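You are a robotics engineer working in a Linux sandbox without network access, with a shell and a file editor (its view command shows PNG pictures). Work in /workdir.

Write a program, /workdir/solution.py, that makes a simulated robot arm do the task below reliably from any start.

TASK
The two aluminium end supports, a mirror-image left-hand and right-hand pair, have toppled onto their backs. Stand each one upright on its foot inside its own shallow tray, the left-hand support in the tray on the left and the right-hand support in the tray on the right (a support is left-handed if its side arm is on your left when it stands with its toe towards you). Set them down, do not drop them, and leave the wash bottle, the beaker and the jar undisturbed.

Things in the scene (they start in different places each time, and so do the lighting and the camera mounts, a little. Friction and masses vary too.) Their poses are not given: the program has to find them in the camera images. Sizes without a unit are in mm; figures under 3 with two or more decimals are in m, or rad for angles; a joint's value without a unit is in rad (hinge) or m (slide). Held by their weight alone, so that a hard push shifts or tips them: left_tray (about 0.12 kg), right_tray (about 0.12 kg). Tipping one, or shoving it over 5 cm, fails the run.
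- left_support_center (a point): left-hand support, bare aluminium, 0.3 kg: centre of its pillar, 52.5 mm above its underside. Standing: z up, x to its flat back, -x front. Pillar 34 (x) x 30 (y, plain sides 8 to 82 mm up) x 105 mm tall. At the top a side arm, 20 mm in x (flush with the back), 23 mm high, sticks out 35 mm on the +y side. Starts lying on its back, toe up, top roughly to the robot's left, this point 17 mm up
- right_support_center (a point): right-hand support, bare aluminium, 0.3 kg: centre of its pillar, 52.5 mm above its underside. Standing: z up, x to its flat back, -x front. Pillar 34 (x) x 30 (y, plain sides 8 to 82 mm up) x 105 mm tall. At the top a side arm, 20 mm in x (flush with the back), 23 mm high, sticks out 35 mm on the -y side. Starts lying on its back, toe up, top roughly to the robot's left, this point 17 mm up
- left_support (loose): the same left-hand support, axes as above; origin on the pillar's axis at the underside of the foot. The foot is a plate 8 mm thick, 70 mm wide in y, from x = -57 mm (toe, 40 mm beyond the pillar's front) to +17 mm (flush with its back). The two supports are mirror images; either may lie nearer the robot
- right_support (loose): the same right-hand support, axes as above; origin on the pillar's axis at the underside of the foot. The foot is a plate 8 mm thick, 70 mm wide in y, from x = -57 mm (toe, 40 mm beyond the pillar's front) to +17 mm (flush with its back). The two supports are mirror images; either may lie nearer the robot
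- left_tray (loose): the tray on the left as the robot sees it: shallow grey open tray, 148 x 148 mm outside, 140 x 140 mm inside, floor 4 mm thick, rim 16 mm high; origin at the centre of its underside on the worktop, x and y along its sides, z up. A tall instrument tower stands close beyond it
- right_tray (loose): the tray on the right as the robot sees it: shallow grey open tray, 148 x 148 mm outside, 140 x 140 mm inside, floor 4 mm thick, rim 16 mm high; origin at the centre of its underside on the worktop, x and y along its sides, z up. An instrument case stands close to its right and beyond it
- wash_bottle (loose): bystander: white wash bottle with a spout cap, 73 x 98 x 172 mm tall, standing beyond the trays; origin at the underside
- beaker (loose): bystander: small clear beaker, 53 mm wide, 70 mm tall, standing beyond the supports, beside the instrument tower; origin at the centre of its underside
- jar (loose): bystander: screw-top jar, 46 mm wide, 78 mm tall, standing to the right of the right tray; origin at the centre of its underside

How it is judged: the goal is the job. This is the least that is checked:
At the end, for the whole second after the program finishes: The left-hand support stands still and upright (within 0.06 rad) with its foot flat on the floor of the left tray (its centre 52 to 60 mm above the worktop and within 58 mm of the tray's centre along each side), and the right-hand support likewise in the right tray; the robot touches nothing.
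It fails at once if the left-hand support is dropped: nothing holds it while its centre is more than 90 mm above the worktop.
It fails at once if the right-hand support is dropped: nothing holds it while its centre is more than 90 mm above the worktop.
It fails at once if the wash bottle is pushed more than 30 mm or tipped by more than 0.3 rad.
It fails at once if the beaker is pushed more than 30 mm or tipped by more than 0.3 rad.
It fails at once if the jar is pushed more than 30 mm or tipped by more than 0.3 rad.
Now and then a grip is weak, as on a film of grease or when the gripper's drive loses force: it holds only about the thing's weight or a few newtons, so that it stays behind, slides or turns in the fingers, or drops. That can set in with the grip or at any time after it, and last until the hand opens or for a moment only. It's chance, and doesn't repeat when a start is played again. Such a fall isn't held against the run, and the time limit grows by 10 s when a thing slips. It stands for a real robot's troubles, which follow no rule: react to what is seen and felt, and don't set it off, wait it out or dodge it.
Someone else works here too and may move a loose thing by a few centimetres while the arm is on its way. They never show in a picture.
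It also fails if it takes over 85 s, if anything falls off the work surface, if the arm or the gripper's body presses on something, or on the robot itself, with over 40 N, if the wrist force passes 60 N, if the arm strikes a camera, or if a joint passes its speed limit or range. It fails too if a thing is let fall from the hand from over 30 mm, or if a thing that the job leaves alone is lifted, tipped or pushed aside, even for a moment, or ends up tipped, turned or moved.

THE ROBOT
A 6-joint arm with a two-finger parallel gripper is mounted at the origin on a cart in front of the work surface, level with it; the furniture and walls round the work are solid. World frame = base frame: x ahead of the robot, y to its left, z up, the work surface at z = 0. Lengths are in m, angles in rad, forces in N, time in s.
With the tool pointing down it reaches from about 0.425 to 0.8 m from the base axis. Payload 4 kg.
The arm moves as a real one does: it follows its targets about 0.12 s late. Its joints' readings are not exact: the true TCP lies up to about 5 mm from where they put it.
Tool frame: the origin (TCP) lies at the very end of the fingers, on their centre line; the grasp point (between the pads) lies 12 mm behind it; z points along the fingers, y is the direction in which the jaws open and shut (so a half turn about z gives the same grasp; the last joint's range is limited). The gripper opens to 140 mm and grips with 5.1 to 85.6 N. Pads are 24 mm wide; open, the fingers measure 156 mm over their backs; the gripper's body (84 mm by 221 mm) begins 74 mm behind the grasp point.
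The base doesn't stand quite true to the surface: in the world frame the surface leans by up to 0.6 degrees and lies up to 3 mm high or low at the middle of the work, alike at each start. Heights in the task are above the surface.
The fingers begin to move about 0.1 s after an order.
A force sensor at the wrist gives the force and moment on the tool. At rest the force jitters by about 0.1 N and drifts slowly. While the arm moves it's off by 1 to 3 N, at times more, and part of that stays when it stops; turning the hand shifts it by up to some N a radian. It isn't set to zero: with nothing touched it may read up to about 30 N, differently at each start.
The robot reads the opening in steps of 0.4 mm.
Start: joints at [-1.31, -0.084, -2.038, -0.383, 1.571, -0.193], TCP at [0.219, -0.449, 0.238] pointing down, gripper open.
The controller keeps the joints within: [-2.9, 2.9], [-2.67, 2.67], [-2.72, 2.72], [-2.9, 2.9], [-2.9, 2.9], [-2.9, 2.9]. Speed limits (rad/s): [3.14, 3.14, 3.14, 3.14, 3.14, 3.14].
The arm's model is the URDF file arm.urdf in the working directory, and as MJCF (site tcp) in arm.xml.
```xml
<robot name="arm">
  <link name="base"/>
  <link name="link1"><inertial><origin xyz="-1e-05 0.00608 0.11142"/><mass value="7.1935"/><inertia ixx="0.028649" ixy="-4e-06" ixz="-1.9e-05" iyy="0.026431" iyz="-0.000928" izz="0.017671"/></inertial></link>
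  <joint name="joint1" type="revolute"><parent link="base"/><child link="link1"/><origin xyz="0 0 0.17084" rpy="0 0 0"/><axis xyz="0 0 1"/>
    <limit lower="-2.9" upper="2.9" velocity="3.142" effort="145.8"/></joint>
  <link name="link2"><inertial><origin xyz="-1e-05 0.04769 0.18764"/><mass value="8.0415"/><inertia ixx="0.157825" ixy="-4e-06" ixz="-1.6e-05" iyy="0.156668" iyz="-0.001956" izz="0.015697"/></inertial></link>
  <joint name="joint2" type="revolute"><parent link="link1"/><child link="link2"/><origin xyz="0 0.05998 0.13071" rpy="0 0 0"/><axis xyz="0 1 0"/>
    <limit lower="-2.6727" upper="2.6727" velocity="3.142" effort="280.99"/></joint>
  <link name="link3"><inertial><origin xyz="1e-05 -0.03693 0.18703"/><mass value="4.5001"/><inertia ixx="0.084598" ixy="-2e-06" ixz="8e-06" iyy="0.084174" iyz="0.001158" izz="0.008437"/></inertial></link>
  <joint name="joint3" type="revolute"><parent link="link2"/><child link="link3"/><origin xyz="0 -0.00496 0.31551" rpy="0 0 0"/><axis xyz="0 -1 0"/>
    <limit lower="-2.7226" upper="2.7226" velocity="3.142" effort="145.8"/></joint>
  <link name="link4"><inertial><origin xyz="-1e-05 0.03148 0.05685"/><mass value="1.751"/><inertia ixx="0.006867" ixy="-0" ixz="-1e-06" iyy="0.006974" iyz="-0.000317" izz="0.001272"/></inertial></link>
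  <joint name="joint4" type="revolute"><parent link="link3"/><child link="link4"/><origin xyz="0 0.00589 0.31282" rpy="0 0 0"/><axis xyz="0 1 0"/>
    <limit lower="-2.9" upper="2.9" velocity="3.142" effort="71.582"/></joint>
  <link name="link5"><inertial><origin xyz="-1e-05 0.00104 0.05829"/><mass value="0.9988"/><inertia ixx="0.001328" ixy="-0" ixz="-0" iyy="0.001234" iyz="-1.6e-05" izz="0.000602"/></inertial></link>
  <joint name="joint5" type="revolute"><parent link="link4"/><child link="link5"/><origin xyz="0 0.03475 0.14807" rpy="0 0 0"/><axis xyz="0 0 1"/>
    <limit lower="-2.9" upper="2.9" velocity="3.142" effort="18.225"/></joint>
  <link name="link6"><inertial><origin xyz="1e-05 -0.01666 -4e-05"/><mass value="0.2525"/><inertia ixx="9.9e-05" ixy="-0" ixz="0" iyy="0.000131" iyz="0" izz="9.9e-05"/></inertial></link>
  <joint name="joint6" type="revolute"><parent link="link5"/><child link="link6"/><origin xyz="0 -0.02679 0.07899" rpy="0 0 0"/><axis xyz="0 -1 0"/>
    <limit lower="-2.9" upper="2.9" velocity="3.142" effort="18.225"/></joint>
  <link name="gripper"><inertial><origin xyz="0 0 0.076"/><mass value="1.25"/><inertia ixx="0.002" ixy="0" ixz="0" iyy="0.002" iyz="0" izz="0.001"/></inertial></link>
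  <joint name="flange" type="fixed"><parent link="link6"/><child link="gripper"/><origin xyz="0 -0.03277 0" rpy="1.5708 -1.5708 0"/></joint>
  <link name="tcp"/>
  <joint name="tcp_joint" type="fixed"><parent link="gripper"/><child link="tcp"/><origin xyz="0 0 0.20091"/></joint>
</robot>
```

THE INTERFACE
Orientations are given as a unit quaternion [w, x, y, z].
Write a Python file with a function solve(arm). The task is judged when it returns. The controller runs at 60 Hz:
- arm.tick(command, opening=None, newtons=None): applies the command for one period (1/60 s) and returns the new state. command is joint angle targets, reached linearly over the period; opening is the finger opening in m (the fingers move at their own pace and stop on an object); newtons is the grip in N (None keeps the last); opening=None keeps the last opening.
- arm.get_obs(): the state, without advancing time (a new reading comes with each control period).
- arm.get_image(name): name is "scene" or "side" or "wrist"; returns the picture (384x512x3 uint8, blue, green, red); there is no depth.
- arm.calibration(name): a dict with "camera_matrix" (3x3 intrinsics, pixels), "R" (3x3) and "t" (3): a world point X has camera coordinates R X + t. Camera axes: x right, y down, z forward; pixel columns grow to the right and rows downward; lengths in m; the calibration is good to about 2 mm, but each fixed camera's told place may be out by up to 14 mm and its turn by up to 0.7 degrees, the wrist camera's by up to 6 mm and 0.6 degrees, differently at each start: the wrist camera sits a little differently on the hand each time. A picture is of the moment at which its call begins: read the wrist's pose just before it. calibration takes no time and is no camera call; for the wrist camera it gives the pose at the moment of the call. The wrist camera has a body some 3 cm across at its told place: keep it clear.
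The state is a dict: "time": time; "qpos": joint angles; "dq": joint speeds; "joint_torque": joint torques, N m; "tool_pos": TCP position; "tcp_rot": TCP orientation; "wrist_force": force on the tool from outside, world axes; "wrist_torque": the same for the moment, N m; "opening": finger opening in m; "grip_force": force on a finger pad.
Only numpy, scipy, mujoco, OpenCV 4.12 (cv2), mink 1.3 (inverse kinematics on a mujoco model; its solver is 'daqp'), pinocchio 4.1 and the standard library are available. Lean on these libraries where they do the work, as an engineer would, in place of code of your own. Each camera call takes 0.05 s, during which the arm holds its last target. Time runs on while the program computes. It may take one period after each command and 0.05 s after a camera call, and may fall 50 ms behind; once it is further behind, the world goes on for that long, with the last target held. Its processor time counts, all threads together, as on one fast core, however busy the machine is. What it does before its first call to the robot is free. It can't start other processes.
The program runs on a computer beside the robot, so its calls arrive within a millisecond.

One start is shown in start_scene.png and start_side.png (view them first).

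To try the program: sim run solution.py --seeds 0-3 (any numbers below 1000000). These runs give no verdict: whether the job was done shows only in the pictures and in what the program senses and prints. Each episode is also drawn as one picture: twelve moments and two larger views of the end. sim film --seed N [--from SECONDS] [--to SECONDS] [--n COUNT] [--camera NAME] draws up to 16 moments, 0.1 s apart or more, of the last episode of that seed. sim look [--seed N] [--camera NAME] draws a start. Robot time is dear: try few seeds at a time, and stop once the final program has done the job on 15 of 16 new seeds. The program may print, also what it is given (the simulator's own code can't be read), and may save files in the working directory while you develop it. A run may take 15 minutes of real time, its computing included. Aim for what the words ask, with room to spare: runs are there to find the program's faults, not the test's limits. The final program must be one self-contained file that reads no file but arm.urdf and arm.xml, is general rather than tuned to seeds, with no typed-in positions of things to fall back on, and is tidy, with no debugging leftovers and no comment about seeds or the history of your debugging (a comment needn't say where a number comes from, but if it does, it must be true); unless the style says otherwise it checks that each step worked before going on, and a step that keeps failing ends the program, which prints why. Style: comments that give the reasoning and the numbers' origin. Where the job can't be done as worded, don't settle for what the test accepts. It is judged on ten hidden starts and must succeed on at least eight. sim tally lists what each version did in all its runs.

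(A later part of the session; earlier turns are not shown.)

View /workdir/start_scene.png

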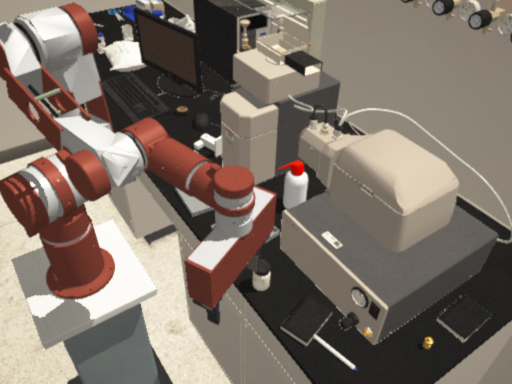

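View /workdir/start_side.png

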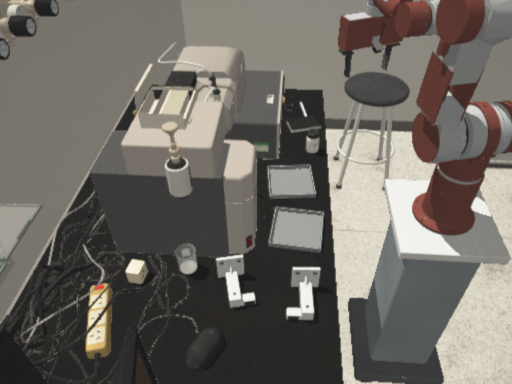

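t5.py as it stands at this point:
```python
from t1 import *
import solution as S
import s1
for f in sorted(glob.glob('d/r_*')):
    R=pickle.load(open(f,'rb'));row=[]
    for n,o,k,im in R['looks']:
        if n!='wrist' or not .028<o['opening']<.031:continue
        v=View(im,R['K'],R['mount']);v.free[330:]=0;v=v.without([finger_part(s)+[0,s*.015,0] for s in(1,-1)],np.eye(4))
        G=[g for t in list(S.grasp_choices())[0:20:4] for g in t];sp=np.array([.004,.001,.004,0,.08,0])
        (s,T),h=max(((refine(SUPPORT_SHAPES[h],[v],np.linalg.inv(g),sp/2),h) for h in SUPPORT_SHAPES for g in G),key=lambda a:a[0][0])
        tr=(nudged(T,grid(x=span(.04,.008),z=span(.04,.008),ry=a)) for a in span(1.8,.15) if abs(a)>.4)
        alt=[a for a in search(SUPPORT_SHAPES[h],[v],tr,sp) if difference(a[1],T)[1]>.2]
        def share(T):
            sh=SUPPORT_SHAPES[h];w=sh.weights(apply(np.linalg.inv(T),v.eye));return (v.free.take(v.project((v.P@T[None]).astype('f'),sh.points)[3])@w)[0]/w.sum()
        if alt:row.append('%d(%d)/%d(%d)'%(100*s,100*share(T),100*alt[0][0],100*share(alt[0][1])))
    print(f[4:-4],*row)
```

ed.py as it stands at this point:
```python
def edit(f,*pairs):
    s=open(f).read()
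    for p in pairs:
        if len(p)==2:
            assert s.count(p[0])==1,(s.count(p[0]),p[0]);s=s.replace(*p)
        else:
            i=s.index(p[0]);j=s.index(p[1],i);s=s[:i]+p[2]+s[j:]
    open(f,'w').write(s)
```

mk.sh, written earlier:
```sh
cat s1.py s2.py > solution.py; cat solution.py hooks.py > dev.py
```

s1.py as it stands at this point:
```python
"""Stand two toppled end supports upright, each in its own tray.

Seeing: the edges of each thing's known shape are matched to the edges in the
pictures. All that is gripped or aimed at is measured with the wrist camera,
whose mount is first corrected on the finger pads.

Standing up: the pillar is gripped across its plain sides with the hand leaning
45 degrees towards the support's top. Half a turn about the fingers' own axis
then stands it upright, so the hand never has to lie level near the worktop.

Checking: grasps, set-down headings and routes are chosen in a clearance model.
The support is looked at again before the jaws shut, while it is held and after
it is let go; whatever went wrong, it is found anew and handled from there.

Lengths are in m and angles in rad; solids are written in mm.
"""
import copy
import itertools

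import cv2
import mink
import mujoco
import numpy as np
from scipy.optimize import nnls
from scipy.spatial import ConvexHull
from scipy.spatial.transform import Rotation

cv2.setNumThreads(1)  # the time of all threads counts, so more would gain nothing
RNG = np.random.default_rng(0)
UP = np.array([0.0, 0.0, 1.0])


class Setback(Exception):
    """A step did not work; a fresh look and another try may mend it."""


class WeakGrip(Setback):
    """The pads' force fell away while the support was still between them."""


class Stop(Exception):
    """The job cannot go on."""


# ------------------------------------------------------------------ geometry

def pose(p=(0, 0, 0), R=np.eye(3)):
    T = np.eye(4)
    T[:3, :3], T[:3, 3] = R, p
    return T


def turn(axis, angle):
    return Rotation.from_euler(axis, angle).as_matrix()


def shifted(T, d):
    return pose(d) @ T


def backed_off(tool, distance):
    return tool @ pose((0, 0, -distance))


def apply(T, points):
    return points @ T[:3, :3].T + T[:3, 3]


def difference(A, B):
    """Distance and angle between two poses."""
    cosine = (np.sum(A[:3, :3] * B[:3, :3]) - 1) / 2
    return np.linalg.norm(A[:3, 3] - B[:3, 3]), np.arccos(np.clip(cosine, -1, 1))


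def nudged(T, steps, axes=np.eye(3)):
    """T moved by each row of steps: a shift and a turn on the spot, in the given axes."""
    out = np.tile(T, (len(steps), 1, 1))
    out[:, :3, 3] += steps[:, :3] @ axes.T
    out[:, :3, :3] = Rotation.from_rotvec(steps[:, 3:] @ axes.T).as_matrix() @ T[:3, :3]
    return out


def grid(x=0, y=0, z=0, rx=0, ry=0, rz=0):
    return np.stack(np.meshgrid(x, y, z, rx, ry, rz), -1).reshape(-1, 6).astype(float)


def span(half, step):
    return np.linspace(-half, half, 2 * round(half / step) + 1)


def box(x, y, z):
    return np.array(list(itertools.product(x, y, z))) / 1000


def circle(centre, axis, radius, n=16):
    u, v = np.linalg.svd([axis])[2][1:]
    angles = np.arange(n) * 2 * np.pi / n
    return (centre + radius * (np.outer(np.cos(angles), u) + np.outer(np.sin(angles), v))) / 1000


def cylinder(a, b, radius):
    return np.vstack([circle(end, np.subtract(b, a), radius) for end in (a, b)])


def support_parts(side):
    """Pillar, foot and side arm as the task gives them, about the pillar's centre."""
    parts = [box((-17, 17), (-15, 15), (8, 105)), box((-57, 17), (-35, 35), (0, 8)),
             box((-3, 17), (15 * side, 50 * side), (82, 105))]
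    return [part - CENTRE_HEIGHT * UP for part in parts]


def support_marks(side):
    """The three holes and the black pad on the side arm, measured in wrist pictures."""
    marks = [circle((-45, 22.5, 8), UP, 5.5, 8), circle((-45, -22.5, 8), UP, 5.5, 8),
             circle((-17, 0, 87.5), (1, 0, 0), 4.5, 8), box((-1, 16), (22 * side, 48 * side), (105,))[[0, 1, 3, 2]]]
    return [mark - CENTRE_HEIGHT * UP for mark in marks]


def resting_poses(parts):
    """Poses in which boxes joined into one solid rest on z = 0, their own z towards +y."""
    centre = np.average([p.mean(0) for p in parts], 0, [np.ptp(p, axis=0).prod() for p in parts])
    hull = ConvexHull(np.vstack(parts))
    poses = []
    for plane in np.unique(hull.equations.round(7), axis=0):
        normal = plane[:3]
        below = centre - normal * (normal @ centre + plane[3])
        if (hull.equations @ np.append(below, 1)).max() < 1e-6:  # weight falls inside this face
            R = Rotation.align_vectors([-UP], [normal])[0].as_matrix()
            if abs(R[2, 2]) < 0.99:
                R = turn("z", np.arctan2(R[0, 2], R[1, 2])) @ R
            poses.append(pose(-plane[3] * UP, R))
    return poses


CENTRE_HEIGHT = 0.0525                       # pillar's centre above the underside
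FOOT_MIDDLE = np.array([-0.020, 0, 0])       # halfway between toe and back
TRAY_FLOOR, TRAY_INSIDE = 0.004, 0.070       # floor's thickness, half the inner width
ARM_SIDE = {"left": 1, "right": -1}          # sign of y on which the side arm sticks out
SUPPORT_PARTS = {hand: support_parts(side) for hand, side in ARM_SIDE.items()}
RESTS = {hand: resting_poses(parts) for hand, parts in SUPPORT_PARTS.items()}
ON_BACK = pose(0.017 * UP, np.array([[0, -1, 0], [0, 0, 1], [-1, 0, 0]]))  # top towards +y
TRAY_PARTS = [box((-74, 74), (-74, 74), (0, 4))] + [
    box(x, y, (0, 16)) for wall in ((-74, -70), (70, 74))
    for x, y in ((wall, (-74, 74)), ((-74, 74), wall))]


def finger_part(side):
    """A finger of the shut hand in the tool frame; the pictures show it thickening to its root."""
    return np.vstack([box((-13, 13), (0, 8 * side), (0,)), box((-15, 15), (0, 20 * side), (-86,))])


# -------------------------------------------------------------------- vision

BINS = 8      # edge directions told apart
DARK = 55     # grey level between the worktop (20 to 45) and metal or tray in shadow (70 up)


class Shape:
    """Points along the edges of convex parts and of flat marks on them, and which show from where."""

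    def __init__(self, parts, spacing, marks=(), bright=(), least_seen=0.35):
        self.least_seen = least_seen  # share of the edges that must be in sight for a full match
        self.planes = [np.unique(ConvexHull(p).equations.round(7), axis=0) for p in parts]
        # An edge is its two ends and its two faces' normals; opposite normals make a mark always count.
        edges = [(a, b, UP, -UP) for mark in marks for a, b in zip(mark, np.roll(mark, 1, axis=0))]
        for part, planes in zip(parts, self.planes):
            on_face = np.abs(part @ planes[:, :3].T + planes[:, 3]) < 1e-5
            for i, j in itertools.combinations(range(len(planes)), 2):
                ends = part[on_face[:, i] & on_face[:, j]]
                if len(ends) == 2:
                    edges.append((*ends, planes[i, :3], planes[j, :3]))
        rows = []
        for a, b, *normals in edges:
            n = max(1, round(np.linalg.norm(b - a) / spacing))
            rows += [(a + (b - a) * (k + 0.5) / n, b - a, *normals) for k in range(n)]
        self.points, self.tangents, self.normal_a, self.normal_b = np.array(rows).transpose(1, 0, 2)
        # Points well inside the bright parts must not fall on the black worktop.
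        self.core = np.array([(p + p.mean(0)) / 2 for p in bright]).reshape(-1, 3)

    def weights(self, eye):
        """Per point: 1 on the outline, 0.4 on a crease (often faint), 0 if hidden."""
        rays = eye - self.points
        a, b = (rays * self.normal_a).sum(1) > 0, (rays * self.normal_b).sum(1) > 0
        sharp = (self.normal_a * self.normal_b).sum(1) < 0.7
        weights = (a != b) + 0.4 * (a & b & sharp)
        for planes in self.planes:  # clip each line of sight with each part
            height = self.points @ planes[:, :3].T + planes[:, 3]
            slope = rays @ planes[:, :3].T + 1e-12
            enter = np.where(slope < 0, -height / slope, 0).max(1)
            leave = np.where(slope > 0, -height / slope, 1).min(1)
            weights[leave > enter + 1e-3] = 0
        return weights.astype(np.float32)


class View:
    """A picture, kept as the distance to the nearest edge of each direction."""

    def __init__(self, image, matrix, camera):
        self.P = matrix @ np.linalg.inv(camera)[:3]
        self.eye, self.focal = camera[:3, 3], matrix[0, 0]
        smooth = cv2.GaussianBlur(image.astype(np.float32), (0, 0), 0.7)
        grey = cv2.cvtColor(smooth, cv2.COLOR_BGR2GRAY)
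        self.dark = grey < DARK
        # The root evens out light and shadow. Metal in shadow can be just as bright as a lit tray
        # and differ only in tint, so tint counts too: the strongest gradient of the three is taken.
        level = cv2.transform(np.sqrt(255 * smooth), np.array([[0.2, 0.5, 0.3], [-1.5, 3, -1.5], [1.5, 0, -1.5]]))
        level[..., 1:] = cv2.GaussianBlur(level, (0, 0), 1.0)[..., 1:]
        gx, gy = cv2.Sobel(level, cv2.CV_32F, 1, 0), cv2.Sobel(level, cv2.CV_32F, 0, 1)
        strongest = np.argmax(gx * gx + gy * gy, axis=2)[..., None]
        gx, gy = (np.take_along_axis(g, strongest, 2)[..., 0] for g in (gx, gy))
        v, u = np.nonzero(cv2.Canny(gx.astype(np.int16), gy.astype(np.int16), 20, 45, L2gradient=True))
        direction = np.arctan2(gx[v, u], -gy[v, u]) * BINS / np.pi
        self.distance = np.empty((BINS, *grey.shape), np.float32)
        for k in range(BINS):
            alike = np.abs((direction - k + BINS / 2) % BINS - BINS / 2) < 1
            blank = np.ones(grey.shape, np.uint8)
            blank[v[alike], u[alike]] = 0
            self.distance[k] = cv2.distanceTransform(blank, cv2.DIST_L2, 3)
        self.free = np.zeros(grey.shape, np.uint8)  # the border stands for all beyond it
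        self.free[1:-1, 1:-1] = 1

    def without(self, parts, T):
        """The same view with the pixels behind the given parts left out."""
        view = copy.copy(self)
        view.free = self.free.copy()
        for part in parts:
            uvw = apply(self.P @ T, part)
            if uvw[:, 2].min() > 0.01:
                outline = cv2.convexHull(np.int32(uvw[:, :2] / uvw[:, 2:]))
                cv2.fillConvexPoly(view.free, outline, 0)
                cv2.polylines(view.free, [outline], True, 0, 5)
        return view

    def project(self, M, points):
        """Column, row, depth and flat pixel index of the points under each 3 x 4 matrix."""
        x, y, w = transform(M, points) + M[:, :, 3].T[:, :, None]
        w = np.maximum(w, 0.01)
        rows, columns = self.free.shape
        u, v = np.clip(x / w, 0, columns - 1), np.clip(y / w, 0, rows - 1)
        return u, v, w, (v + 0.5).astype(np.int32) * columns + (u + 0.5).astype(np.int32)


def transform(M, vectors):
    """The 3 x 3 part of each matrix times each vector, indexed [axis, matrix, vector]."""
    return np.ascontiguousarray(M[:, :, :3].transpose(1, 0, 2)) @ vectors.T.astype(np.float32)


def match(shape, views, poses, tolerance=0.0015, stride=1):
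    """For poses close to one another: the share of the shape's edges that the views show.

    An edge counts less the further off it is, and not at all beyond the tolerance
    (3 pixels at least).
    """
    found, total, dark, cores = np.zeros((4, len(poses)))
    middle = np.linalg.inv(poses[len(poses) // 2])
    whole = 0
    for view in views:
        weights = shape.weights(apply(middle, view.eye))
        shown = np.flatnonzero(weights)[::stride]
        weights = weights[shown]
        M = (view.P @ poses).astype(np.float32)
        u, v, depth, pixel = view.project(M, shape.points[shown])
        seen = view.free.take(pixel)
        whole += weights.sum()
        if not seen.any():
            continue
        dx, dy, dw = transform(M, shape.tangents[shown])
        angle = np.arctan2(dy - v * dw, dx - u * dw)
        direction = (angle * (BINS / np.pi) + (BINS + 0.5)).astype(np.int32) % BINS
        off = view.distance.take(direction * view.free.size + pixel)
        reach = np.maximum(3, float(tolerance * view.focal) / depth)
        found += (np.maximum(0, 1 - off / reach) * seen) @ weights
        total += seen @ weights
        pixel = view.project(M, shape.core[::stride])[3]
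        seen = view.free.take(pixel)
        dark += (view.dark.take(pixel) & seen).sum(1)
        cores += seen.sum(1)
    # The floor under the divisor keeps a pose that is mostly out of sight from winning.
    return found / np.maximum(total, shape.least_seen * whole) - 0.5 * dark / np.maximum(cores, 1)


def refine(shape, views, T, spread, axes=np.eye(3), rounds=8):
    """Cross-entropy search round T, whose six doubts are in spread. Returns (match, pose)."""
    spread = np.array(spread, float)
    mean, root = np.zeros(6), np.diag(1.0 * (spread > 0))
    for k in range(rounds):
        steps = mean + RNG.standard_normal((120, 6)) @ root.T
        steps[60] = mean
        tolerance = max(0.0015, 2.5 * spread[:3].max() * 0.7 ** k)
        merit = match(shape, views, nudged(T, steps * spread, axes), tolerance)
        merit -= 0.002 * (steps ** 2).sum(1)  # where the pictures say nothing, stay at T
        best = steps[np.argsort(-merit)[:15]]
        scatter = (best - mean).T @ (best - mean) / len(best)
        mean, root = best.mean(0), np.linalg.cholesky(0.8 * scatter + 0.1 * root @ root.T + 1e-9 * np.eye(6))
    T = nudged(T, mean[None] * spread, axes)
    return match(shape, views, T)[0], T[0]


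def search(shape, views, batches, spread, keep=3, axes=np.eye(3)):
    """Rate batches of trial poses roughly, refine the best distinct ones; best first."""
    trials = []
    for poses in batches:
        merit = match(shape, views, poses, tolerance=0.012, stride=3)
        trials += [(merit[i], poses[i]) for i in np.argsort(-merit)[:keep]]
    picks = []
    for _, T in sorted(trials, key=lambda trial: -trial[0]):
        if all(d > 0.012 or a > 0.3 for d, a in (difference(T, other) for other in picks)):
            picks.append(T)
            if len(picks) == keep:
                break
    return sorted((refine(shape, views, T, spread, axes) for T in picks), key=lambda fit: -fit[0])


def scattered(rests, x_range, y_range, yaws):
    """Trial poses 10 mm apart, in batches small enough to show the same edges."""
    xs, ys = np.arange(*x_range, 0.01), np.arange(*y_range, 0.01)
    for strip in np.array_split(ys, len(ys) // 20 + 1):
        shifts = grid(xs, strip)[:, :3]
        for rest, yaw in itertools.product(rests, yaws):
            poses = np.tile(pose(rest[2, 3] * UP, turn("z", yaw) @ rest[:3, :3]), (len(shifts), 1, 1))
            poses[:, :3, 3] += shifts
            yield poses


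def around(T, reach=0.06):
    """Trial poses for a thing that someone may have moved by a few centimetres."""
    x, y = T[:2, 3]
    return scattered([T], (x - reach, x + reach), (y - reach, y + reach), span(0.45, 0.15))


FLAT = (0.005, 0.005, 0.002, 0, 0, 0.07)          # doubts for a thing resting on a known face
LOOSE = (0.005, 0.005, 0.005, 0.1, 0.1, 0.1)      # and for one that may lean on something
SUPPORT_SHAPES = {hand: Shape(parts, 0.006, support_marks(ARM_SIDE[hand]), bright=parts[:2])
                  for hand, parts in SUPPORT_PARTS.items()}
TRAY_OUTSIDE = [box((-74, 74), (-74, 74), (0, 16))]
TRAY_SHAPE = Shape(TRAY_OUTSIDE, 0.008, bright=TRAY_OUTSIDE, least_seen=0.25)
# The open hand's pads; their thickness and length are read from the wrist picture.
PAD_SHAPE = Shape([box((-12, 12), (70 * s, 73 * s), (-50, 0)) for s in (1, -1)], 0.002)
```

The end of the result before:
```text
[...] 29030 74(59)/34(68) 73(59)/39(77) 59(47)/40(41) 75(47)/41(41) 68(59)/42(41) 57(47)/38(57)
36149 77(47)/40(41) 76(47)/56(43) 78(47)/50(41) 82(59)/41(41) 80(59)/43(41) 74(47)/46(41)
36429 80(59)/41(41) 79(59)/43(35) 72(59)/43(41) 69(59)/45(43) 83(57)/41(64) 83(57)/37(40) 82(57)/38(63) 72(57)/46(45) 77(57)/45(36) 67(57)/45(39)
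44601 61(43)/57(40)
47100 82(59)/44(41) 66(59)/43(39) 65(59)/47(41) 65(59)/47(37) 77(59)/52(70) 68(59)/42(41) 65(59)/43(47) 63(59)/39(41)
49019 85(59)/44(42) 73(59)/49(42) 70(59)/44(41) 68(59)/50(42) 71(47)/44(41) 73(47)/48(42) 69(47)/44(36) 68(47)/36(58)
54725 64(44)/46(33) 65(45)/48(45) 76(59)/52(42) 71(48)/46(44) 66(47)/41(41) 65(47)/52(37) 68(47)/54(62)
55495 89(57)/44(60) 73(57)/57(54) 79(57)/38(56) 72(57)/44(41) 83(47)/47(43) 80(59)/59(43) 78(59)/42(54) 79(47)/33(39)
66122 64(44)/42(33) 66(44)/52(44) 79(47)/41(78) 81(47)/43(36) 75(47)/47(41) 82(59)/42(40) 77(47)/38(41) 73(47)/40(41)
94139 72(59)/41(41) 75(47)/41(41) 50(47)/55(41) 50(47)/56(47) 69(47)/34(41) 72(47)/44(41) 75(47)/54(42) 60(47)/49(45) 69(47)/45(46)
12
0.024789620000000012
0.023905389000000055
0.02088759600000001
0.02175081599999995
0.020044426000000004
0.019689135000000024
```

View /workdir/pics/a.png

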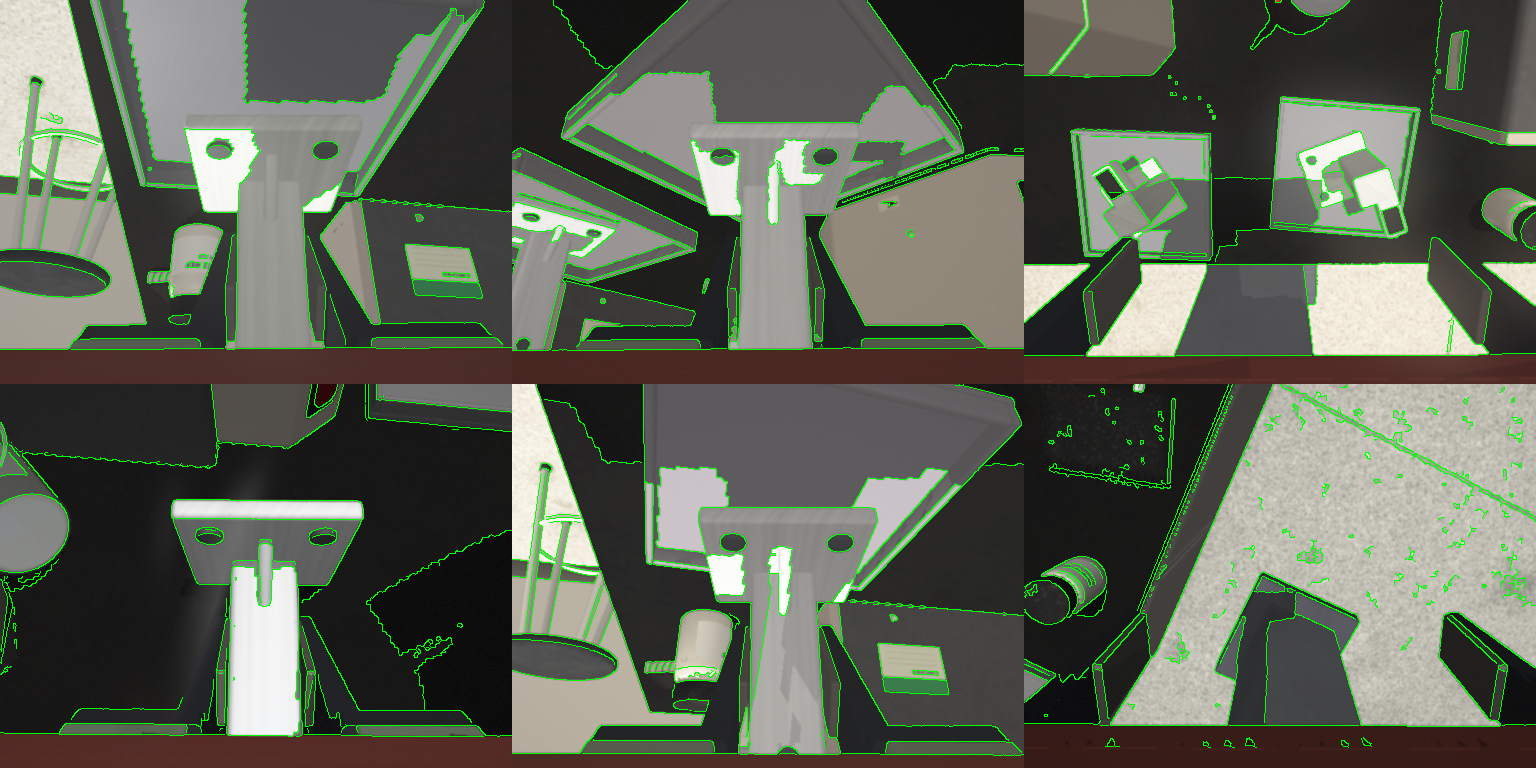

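```bash
cd /workdir; export OPENBLAS_NUM_THREADS=1; st(){ python3 t5.py > o5; python3 -c "
import re,numpy as np
a=np.array(re.findall(r'(\d+)\(\d+\)/(\d+)',open('o5').read()),int);print(a.mean(0),np.sort(a[:,0])[:6],np.sort(a[:,0]-a[:,1])[:12])"; }
st; sed -i 's/, 20, 45, L2/, 10, 24, L2/' s1.py; st
python3 - <<'E'
from ed import edit
edit('s1.py',('        smooth = cv2','        v, u = np.nonzero','''        grey = cv2.GaussianBlur(cv2.cvtColor(image, cv2.COLOR_BGR2GRAY).astype(np.float32), (0, 0), 0.7)
        self.dark = grey < DARK
        level = np.sqrt(255 * grey)  # evens out the contrast between light and shadow
        gx, gy = cv2.Sobel(level, cv2.CV_32F, 1, 0), cv2.Sobel(level, cv2.CV_32F, 0, 1)
        # Low thresholds, since metal in shadow can be nearly as grey as a lit tray.
'''))
E
st; sh mk.sh
cat > inj.py <<'E'

# fault injection: let the fingers go slack once, mid-turn or mid-carry
_tick=Robot.tick;INJ={'done':False}
def tick2(s,q,opening=None):
    if s.cell.held and not INJ['done'] and s.cell.held[0]==WHO:
        T=s.tool@s.cell.held[1]
        if COND(T):INJ['done']=True;opening=SLACK;INJ['t']=s.state['time'];print('INJECT',INJ['t'],ps(T))
    elif INJ.get('t') and s.state['time']>INJ['t']+.45:INJ['t']=None;opening=0 if s.cell.held else opening
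    return _tick(s,q,opening)
Robot.tick=tick2;SLACK=.032
E
unset OPENBLAS_NUM_THREADS
(cat dev.py inj.py; echo "WHO='right';COND=lambda T:T[2,2]>.45") > inj1.py
(cat dev.py inj.py; echo "WHO='right';COND=lambda T:T[1,3]<.12") > inj2.py
F='correct_m|find_by|sight_n|has_slipped.*False, 60'
sim run inj1.py --seeds 22-23 >o4; grep -vE "$F" o4;  sim run inj2.py --seeds 24-25 >o5; grep -vE "$F" o5
```

```text
[72.94897959 45.24489796] [50 50 57 59 60 61] [-6 -5  3  4  7  9 11 13 14 14 16 17]
[77.96938776 46.98979592] [61 65 66 67 72 73] [-3 10 14 17 18 19 21 21 22 22 23 23]
[77.68367347 45.83673469] [62 65 66 67 67 68] [ 3  9 12 13 15 20 21 21 21 22 23 24]
seed 22: ran (23.36 s, 1.69 s of it while the program computed)
  peaks (forces smoothed over 0.04 s; joint_speed as a share of its limit): {'wrist_N': 29.73, 'joint_speed': 0.76}
  printed:
    4.2 survey [0.63, 0.72, 0.7, 0.81, 0.81, 0.69, 0.69, 0.68]0.81
          left [583. 343.  16.] up[-1.    0.   -0.01] yaw-244
          right [398. 280.  11.] up[-1.   -0.01 -0.  ] yaw-238
          left tray [450.  80.  -2.] up[0. 0. 1.] yaw-0
          right tray [ 441. -141.   -0.] up[0. 0. 1.] yaw-1 margins [-169, -331]
    4.2 plan (('right', True), (array([ 0.7071,  0.    , -0.7071]), np.float64(0.09), '[ 444. -161.   56.] up[0. 0. 1.] yaw-80', array([-0.1846,  0.8955, -2.4348, -2.0975,  0.8473, -2.0589])))
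    7.0 sight_support ('right', 0.76, 3, '[399. 282.  14.] up[-1.  0.  0.] yaw-238')
    8.9 sight_support ('right', 0.79, 2, '[399. 281.  12.] up[-1.  0.  0.] yaw-238')
    INJECT 11.7 [394. 272.  96.] up[-0.56  0.69  0.45] yaw-166
    The right-hand support moved 52 mm and 1.85 rad in the fingers.
    12.9 has_slipped (0.52, True, 58, 0.030711000000000002)
    Setback at 12.9 s: the support cannot be stood in the right tray with this grip.
    12.9 has_slipped (0.54, False, 58, 0.030711000000000002)
    14.2 slide ('touch, short by mm', array([ 0.9,  0.5, 63.7]))
    14.9 slide ('touch, short by mm', array([ 1.6,  0.7, 79.3]))
    The right-hand support moved 38 mm and 0.14 rad in the fingers.
    14.9 has_slipped (0.62, True, 59, 0.030358000000000003)
    Setback at 14.9 s: the support did not land where it should.
    14.9 has_slipped (0.73, False, 59, 0.030358000000000003)
    15.7 slide ('touch, short by mm', array([ 0.7,  0.3, 68.9]))
    16.3 slide ('touch, short by mm', array([ 0.6,  0.2, 84.8]))
    16.3 has_slipped (0.73, False, 59, 0.030005)
    Setback at 16.3 s: the support did not land where it should.
    The right-hand support moved 52 mm and 1.80 rad in the fingers.
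    16.3 has_slipped (0.76, True, 59, 0.030005)
    17.1 slide ('touch, short by mm', array([  0.7,   0.3, 100.1]))
    17.8 slide ('touch, short by mm', array([  0.8,   0.2, 116. ]))
    17.8 has_slipped (0.73, False, 59, 0.030005)
    Setback at 17.8 s: the support did not land where it should.
    17.8 has_slipped (0.73, False, 59, 0.030005)
    18.5 slide ('touch, short by mm', array([ 0.5,  0.3, 99.2]))
    19.2 slide ('touch, short by mm', array([  0.6,   0.2, 115.1]))
    19.2 has_slipped (0.75, False, 59, 0.030005)
    Setback at 19.2 s: the support did not land where it should.
    19.2 has_slipped (0.75, False, 59, 0.030005)
    19.9 slide ('touch, short by mm', array([ 0.8,  0.3, 99. ]))
    20.6 slide ('touch, short by mm', array([  0.8,   0.2, 115. ]))
    20.6 has_slipped (0.74, False, 59, 0.030005)
    Setback at 20.6 s: the support did not land where it should.
    20.6 has_slipped (0.74, False, 59, 0.030005)
    21.3 slide ('touch, short by mm', array([ 0.9,  0.3, 98.8]))
    22.0 slide ('touch, short by mm', array([  0.9,   0.3, 114.8]))
    22.0 has_slipped (0.76, False, 59, 0.030005)
    Setback at 22.0 s: the support did not land where it should.
    Giving up: 7 setbacks, the last being that the support did not land where it should.
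    d/r_35980.pkl
seed 23: ran (57.28 s, 5.67 s of it while the program computed)
  peaks (forces smoothed over 0.04 s; joint_speed as a share of its limit): {'wrist_N': 12.85, 'joint_speed': 0.76}; upsets: ['left_support was moved 27 mm at 3.5 s']
  printed:
    Setback at 4.3 s: the left-hand support was not found.
    8.2 survey [0.72, 0.62, 0.82, 0.78, 0.81, 0.78, 0.55, 0.47]0.82
          left [449. 337.  10.] up[-1.    0.   -0.01] yaw-263
          right [601. 337.  16.] up[-1.   -0.02 -0.01] yaw-259
          left tray [444.  71.  -4.] up[0. 0. 1.] yaw-6
          right tray [ 442. -138.   -1.] up[0. 0. 1.] yaw1 margins [-160, -366]
    8.2 plan (('right', True), (array([ 0.8746,  0.    , -0.4848]), np.float64(0.09), '[ 446. -158.   55.] up[0. 0. 1.] yaw-80', array([-0.078 ,  1.2082, -2.2639, -2.3247,  0.5607, -2.0599])))
    14.5 sight_support ('right', 0.83, 2, '[601. 337.  16.] up[-1. -0.  0.] yaw-260')
    16.5 sight_support ('right', 0.86, 3, '[601. 336.  13.] up[-1.  0.  0.] yaw-260')
    INJECT 19.3833 [571. 302.  99.] up[-0.52  0.72  0.46] yaw-156
    The right-hand support moved 41 mm and 1.43 rad in the fingers.
    20.4 has_slipped (0.51, True, 58, 0.030711000000000002)
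    Setback at 20.4 s: the grip is not fit to carry on with.
    20.4 has_slipped (0.51, False, 58, 0.030711000000000002)
    22.4 slide ('touch, short by mm', array([ 1.9,  0.2, 21.8]))
    23.1 slide ('touch, short by mm', array([ 1.3,  0.6, 37.5]))
    The right-hand support moved 23 mm and 1.53 rad in the fingers.
    23.1 has_slipped (0.54, True, 58, 0.030711000000000002)
    24.5 glance (0.76, True, '[546. 299.  52.] up[-0.    0.01  1.  ] yaw-70')
    24.5 plan (('right', True), (array([ 0.7071,  0.    , -0.7071]), np.float64(0.057999999999999996), '[ 446. -158.   55.] up[0. 0. 1.] yaw-80', array([-0.1769,  0.8912, -2.4326, -2.0845,  0.8448, -2.0491])))
    25.5 sight_support ('right', 0.74, 3, '[546. 298.  51.] up[-0.  0.  1.] yaw-72')
    27.5 sight_support ('right', 0.8, 2, '[546. 298.  50.] up[-0.  0.  1.] yaw-71')
    32.0 sight_tray (0.88, 1)
    34.9 slide ('touch, short by mm', array([ 0.4, -0.7,  7.4]))
    36.2 sight_support ('right', 0.69, 2, '[ 447. -159.   56.] up[0. 0. 1.] yaw-79')
    36.2 plan (('left', True), (array([ 0.7071,  0.    , -0.7071]), np.float64(0.09), '[446.  53.  53.] up[0. 0. 1.] yaw-60', array([ 0.3069,  0.7819, -2.4966, -1.9194,  0.8085, -1.8726])))
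    39.8 sight_support ('left', 0.72, 5, '[452. 339.  14.] up[-1.  0.  0.] yaw-263')
    41.7 sight_support ('left', 0.77, 2, '[452. 338.  13.] up[-1.  0.  0.] yaw-263')
    48.0 sight_tray (0.91, 2)
    50.6 slide ('touch, short by mm', array([ 0.9, -0.4,  9.5]))
    52.0 sight_support ('left', 0.72, 2, '[447.  54.  55.] up[-0. -0.  1.] yaw-61')
    55.5 survey [0.6, 0.64, 0.81, 0.77, 0.81, 0.77, 0.69, 0.75]0.81
          left [442.  54.  50.] up[ 0.01 -0.01  1.  ] yaw-61
          right [ 447. -158.   57.] up[0.03 0.   1.  ] yaw-79
          left tray [444.  71.  -4.] up[0. 0. 1.] yaw-6
          right tray [ 442. -138.   -1.] up[0. 0. 1.] yaw1 margins [9, 26]
    Both supports were seen standing in their trays.
    d/r_114367.pkl
seed 22 drawn, picture: /workdir/pics/film_21_22.png
seed 23 drawn, picture: /workdir/pics/film_21_23.png
2 run
seed 24: ran (33.8 s, 1.8 s of it while the program computed)
  peaks (forces smoothed over 0.04 s; joint_speed as a share of its limit): {'wrist_N': 33.98, 'joint_speed': 0.76}; upsets: ['left_support was moved 35 mm at 3.6 s']
  printed:
    4.2 survey [0.42, 0.59, 0.82, 0.77, 0.6, 0.77, 0.72, 0.76]0.82
          left [405. 298.  16.] up[-1.    0.03 -0.01] yaw-237
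          right [586. 294.  14.] up[-1.   -0.02 -0.01] yaw-239
          left tray [454.  79.  -4.] up[0. 0. 1.] yaw-4
          right tray [ 447. -139.   -1.] up[0. 0. 1.] yaw3 margins [-132, -330]
    4.2 plan (('right', True), (array([ 0.9397,  0.    , -0.342 ]), np.float64(0.09000000000000001), '[ 459. -158.   56.] up[0. 0. 1.] yaw-80', array([-0.0392,  1.3836, -2.0597, -2.4001,  0.407 ,  1.0054])))
    7.3 sight_support ('right', 0.71, 4, '[584. 293.  14.] up[-1. -0.  0.] yaw-240')
    9.2 sight_support ('right', 0.65, 2, '[585. 292.  13.] up[-1. -0.  0.] yaw-240')
    Setback at 10.3 s: the grip went weak.
    10.3 has_slipped (0.75, False, 44, 0.029652)
    11.6 slide ('touch, short by mm', array([1.3, 0.2, 3.9]))
    11.6 has_slipped (0.67, False, 44, 0.029652)
    13.0 glance (0.73, True, '[585. 293.  14.] up[-1.    0.   -0.03] yaw-240')
    13.0 plan (('right', True), (array([ 0.7071,  0.    , -0.7071]), np.float64(0.09), '[ 443. -158.   56.] up[0. 0. 1.] yaw-80', array([-0.18  ,  0.8945, -2.4419, -2.0998,  0.8458, -2.0531])))
    15.7 sight_support ('right', 0.71, 3, '[587. 292.  15.] up[-1.  0.  0.] yaw-240')
    17.6 sight_support ('right', 0.79, 1, '[586. 292.  14.] up[-1.  0.  0.] yaw-240')
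    INJECT 23.5917 [434. 116. 153.] up[-0.09  0.01  1.  ] yaw-80
    The right-hand support moved 41 mm and 0.80 rad in the fingers.
    24.0 has_slipped (0.37, True, 1, 0.032123)
    Setback at 24.0 s: the grip is not fit to carry on with.
    24.0 has_slipped (0.39, False, 1, 0.032123)
    Setback at 26.9 s: the arm met something on its way.
    The right-hand support moved 45 mm and 1.23 rad in the fingers.
    26.9 has_slipped (0.41, True, 59, 0.030358000000000003)
    27.6 slide ('touch, short by mm', array([ 0.6,  1.7, 51.2]))
    28.3 slide ('touch, short by mm', array([ 0.6,  1.5, 67. ]))
    The right-hand support moved 34 mm and 0.02 rad in the fingers.
    28.3 has_slipped (0.49, True, 60, 0.030358000000000003)
    Setback at 28.3 s: the support did not land where it should.
    The right-hand support moved 23 mm and 0.00 rad in the fingers.
    28.3 has_slipped (0.66, True, 60, 0.030358000000000003)
    29.0 slide ('touch, short by mm', array([  1.3,   0.8, 104.2]))
    29.7 slide ('touch, short by mm', array([  1.5,   0.8, 120. ]))
    Setback at 29.7 s: the support did not land where it should.
    30.3 slide ('touch, short by mm', array([  1. ,   0.4, 103.8]))
    31.0 slide ('touch, short by mm', array([  1.2,   0.5, 119.6]))
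    31.0 has_slipped (0.37, False, 61, 0.030358000000000003)
    Setback at 31.0 s: the support did not land where it should.
    The right-hand support moved 28 mm and 0.17 rad in the fingers.
    31.0 has_slipped (0.44, True, 61, 0.030358000000000003)
    31.7 slide ('touch, short by mm', array([ 0.9,  0.4, 83.3]))
    32.4 slide ('touch, short by mm', array([ 1.3,  0.5, 99.1]))
    The right-hand support moved 39 mm and 0.17 rad in the fingers.
    32.4 has_slipped (0.6, True, 61, 0.030358000000000003)
    Setback at 32.4 s: the support did not land where it should.
    Giving up: 7 setbacks, the last being that the support did not land where it should.
    d/r_15188.pkl
seed 25: stopped at 85.00 s: out of time (85.0 s, 15.38 s of it while the program computed)
  peaks (forces smoothed over 0.04 s; joint_speed as a share of its limit): {'wrist_N': 12.51, 'joint_speed': 0.76}
  printed:
    4.2 survey [0.7, 0.6, 0.8, 0.77, 0.62, 0.77, 0.76, 0.77]0.8
          left [405. 273.  12.] up[-1.   -0.03  0.  ] yaw-255
          right [563. 283.  14.] up[-1.   -0.01 -0.  ] yaw-240
          left tray [437.  88.  -3.] up[0. 0. 1.] yaw-2
          right tray [ 458. -141.   -1.] up[0. 0. 1.] yaw1 margins [-82, -330]
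    4.2 plan (('right', True), (array([ 0.7071,  0.    , -0.7071]), np.float64(0.09), '[ 454. -161.   55.] up[0. 0. 1.] yaw-80', array([-0.1815,  0.8894, -2.4065, -2.0605,  0.8463, -2.055 ])))
    7.0 sight_support ('right', 0.71, 3, '[563. 282.  15.] up[-1. -0.  0.] yaw-240')
    8.9 sight_support ('right', 0.75, 1, '[562. 281.  15.] up[-1. -0.  0.] yaw-240')
    INJECT 14.8833 [434. 116. 153.] up[-0.09  0.01  1.  ] yaw-80
    The right-hand support moved 55 mm and 1.79 rad in the fingers.
    15.3 has_slipped (0.42, True, 1, 0.032123)
    Setback at 15.3 s: the grip is not fit to carry on with.
    The right-hand support moved 39 mm and 0.15 rad in the fingers.
    15.3 has_slipped (0.56, True, 1, 0.032123)
    Setback at 16.0 s: the support slipped out of the fingers.
    17.5 glance (0.7, False, '[562. 281.  15.] up[-1. -0.  0.] yaw-240')
    21.9 survey [0.71, 0.54, 0.85, 0.62, 0.58, 0.63, 0.46, 0.62]0.85
          left [405. 273.  12.] up[-1.   -0.02 -0.  ] yaw-255
          right [ 517. -121.   41.] up[-0.05  1.    0.03] yaw-60
          left tray [437.  88.  -3.] up[0. 0. 1.] yaw-2
          right tray [ 459. -142.   -1.] up[0. 0. 1.] yaw1 margins [-82, -7]
    21.9 plan (('right', True), None)
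    21.9 plan (('left', True), (array([ 0.7071,  0.    , -0.7071]), np.float64(0.09), '[447.  71.  54.] up[0. 0. 1.] yaw-60', array([ 0.3464,  0.7288, -2.4816, -1.8141,  0.8009, -1.8188])))
    27.9 sight_support ('left', 0.75, 3, '[405. 273.  14.] up[-1.  0.  0.] yaw-254')
    29.8 sight_support ('left', 0.75, 2, '[405. 272.  13.] up[-1.  0.  0.] yaw-254')
    35.7 sight_tray (0.8, 2)
    37.0 slide ('touch, short by mm', array([ 1.4, -0.2,  7.5]))
    37.7 slide ('touch, short by mm', array([ 1. , -0.1, 23.1]))
    Setback at 39.0 s: the left-hand support is not as expected.
    44.8 survey [0.6, 0.49, 0.85, 0.64, 0.42, 0.61, 0.46, 0.63]0.85
          left [445.  81.  60.] up[ 0.11 -0.12  0.99] yaw-62
          right [ 517. -113.   59.] up[-0.05  0.09 -0.99] yaw-179
          left tray [437.  88.  -3.] up[0. 0. 1.] yaw-2
          right tray [ 458. -141.   -1.] up[0. 0. 1.] yaw1 margins [17, -9]
    44.8 plan (('right', True), None)
    44.8 plan (('left', True), (array([ 0.7071,  0.    , -0.7071]), np.float64(0.09), '[447.  71.  53.] up[0. 0. 1.] yaw-60', array([ 0.3467,  0.7311, -2.481 , -1.8155,  0.8009, -1.8184])))
    50.7 sight_support ('left', 0.69, 5, '[447.  79.  64.] up[ 0.11 -0.12  0.99] yaw-61')
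    52.6 sight_support ('left', 0.68, 4, '[448.  77.  62.] up[ 0.11 -0.12  0.99] yaw-60')
    54.8 sight_tray (0.75, 3)
    56.2 slide ('touch, short by mm', array([ 1.5, -0. ,  5.6]))
    56.8 slide ('touch, short by mm', array([ 1.1, -0. , 21.3]))
    Setback at 58.2 s: the left-hand support is not as expected.
    63.9 survey [0.6, 0.43, 0.86, 0.63, 0.49, 0.63, 0.62, 0.63]0.86
          left [443.  80.  61.] up[ 0.13 -0.09  0.99] yaw-63
          right [ 517. -116.   59.] up[-0.05  0.07 -1.  ] yaw-180
          left tray [437.  88.  -4.] up[0. 0. 1.] yaw-2
          right tray [ 458. -141.   -2.] up[0. 0. 1.] yaw1 margins [17, -10]
    63.9 plan (('right', True), None)
    63.9 plan (('left', True), (array([ 0.7071,  0.    , -0.7071]), np.float64(0.09), '[447.  71.  53.] up[0. 0. 1.] yaw-60', array([ 0.3467,  0.7315, -2.4808, -1.8157,  0.8009, -1.8184])))
    69.7 sight_support ('left', 0.64, 5, '[445.  78.  64.] up[ 0.13 -0.09  0.99] yaw-62')
    71.7 sight_support ('left', 0.66, 2, '[445.  76.  63.] up[ 0.13 -0.09  0.99] yaw-62')
    73.9 sight_tray (0.87, 2)
    75.2 slide ('touch, short by mm', array([1.4, 0.4, 5.9]))
    75.9 slide ('touch, short by mm', array([ 0.8, -0.5, 21.3]))
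    Setback at 77.3 s: the left-hand support is not as expected.
    83.0 survey [0.58, 0.49, 0.81, 0.61, 0.68, 0.66, 0.61, 0.67]0.81
          left [444.  80.  61.] up[ 0.12 -0.1   0.99] yaw-64
          right [498.  72.  56.] up[-0.12 -0.14 -0.98] yaw-183
          left tray [436.  87.  -4.] up[0. 0. 1.] yaw-2
          right tray [ 458. -141.   -2.] up[0. 0. 1.] yaw1 margins [18, -174]
    83.0 plan (('right', True), None)
    83.0 plan (('left', True), None)
    83.0 plan (('right', False), None)
    83.0 plan (('left', False), None)
    Setback at 83.0 s: no grasp has room.
    d/r_8283.pkl
seed 24 drawn, picture: /workdir/pics/film_23_24.png
seed 25 drawn, picture: /workdir/pics/film_23_25.png
2 run
```

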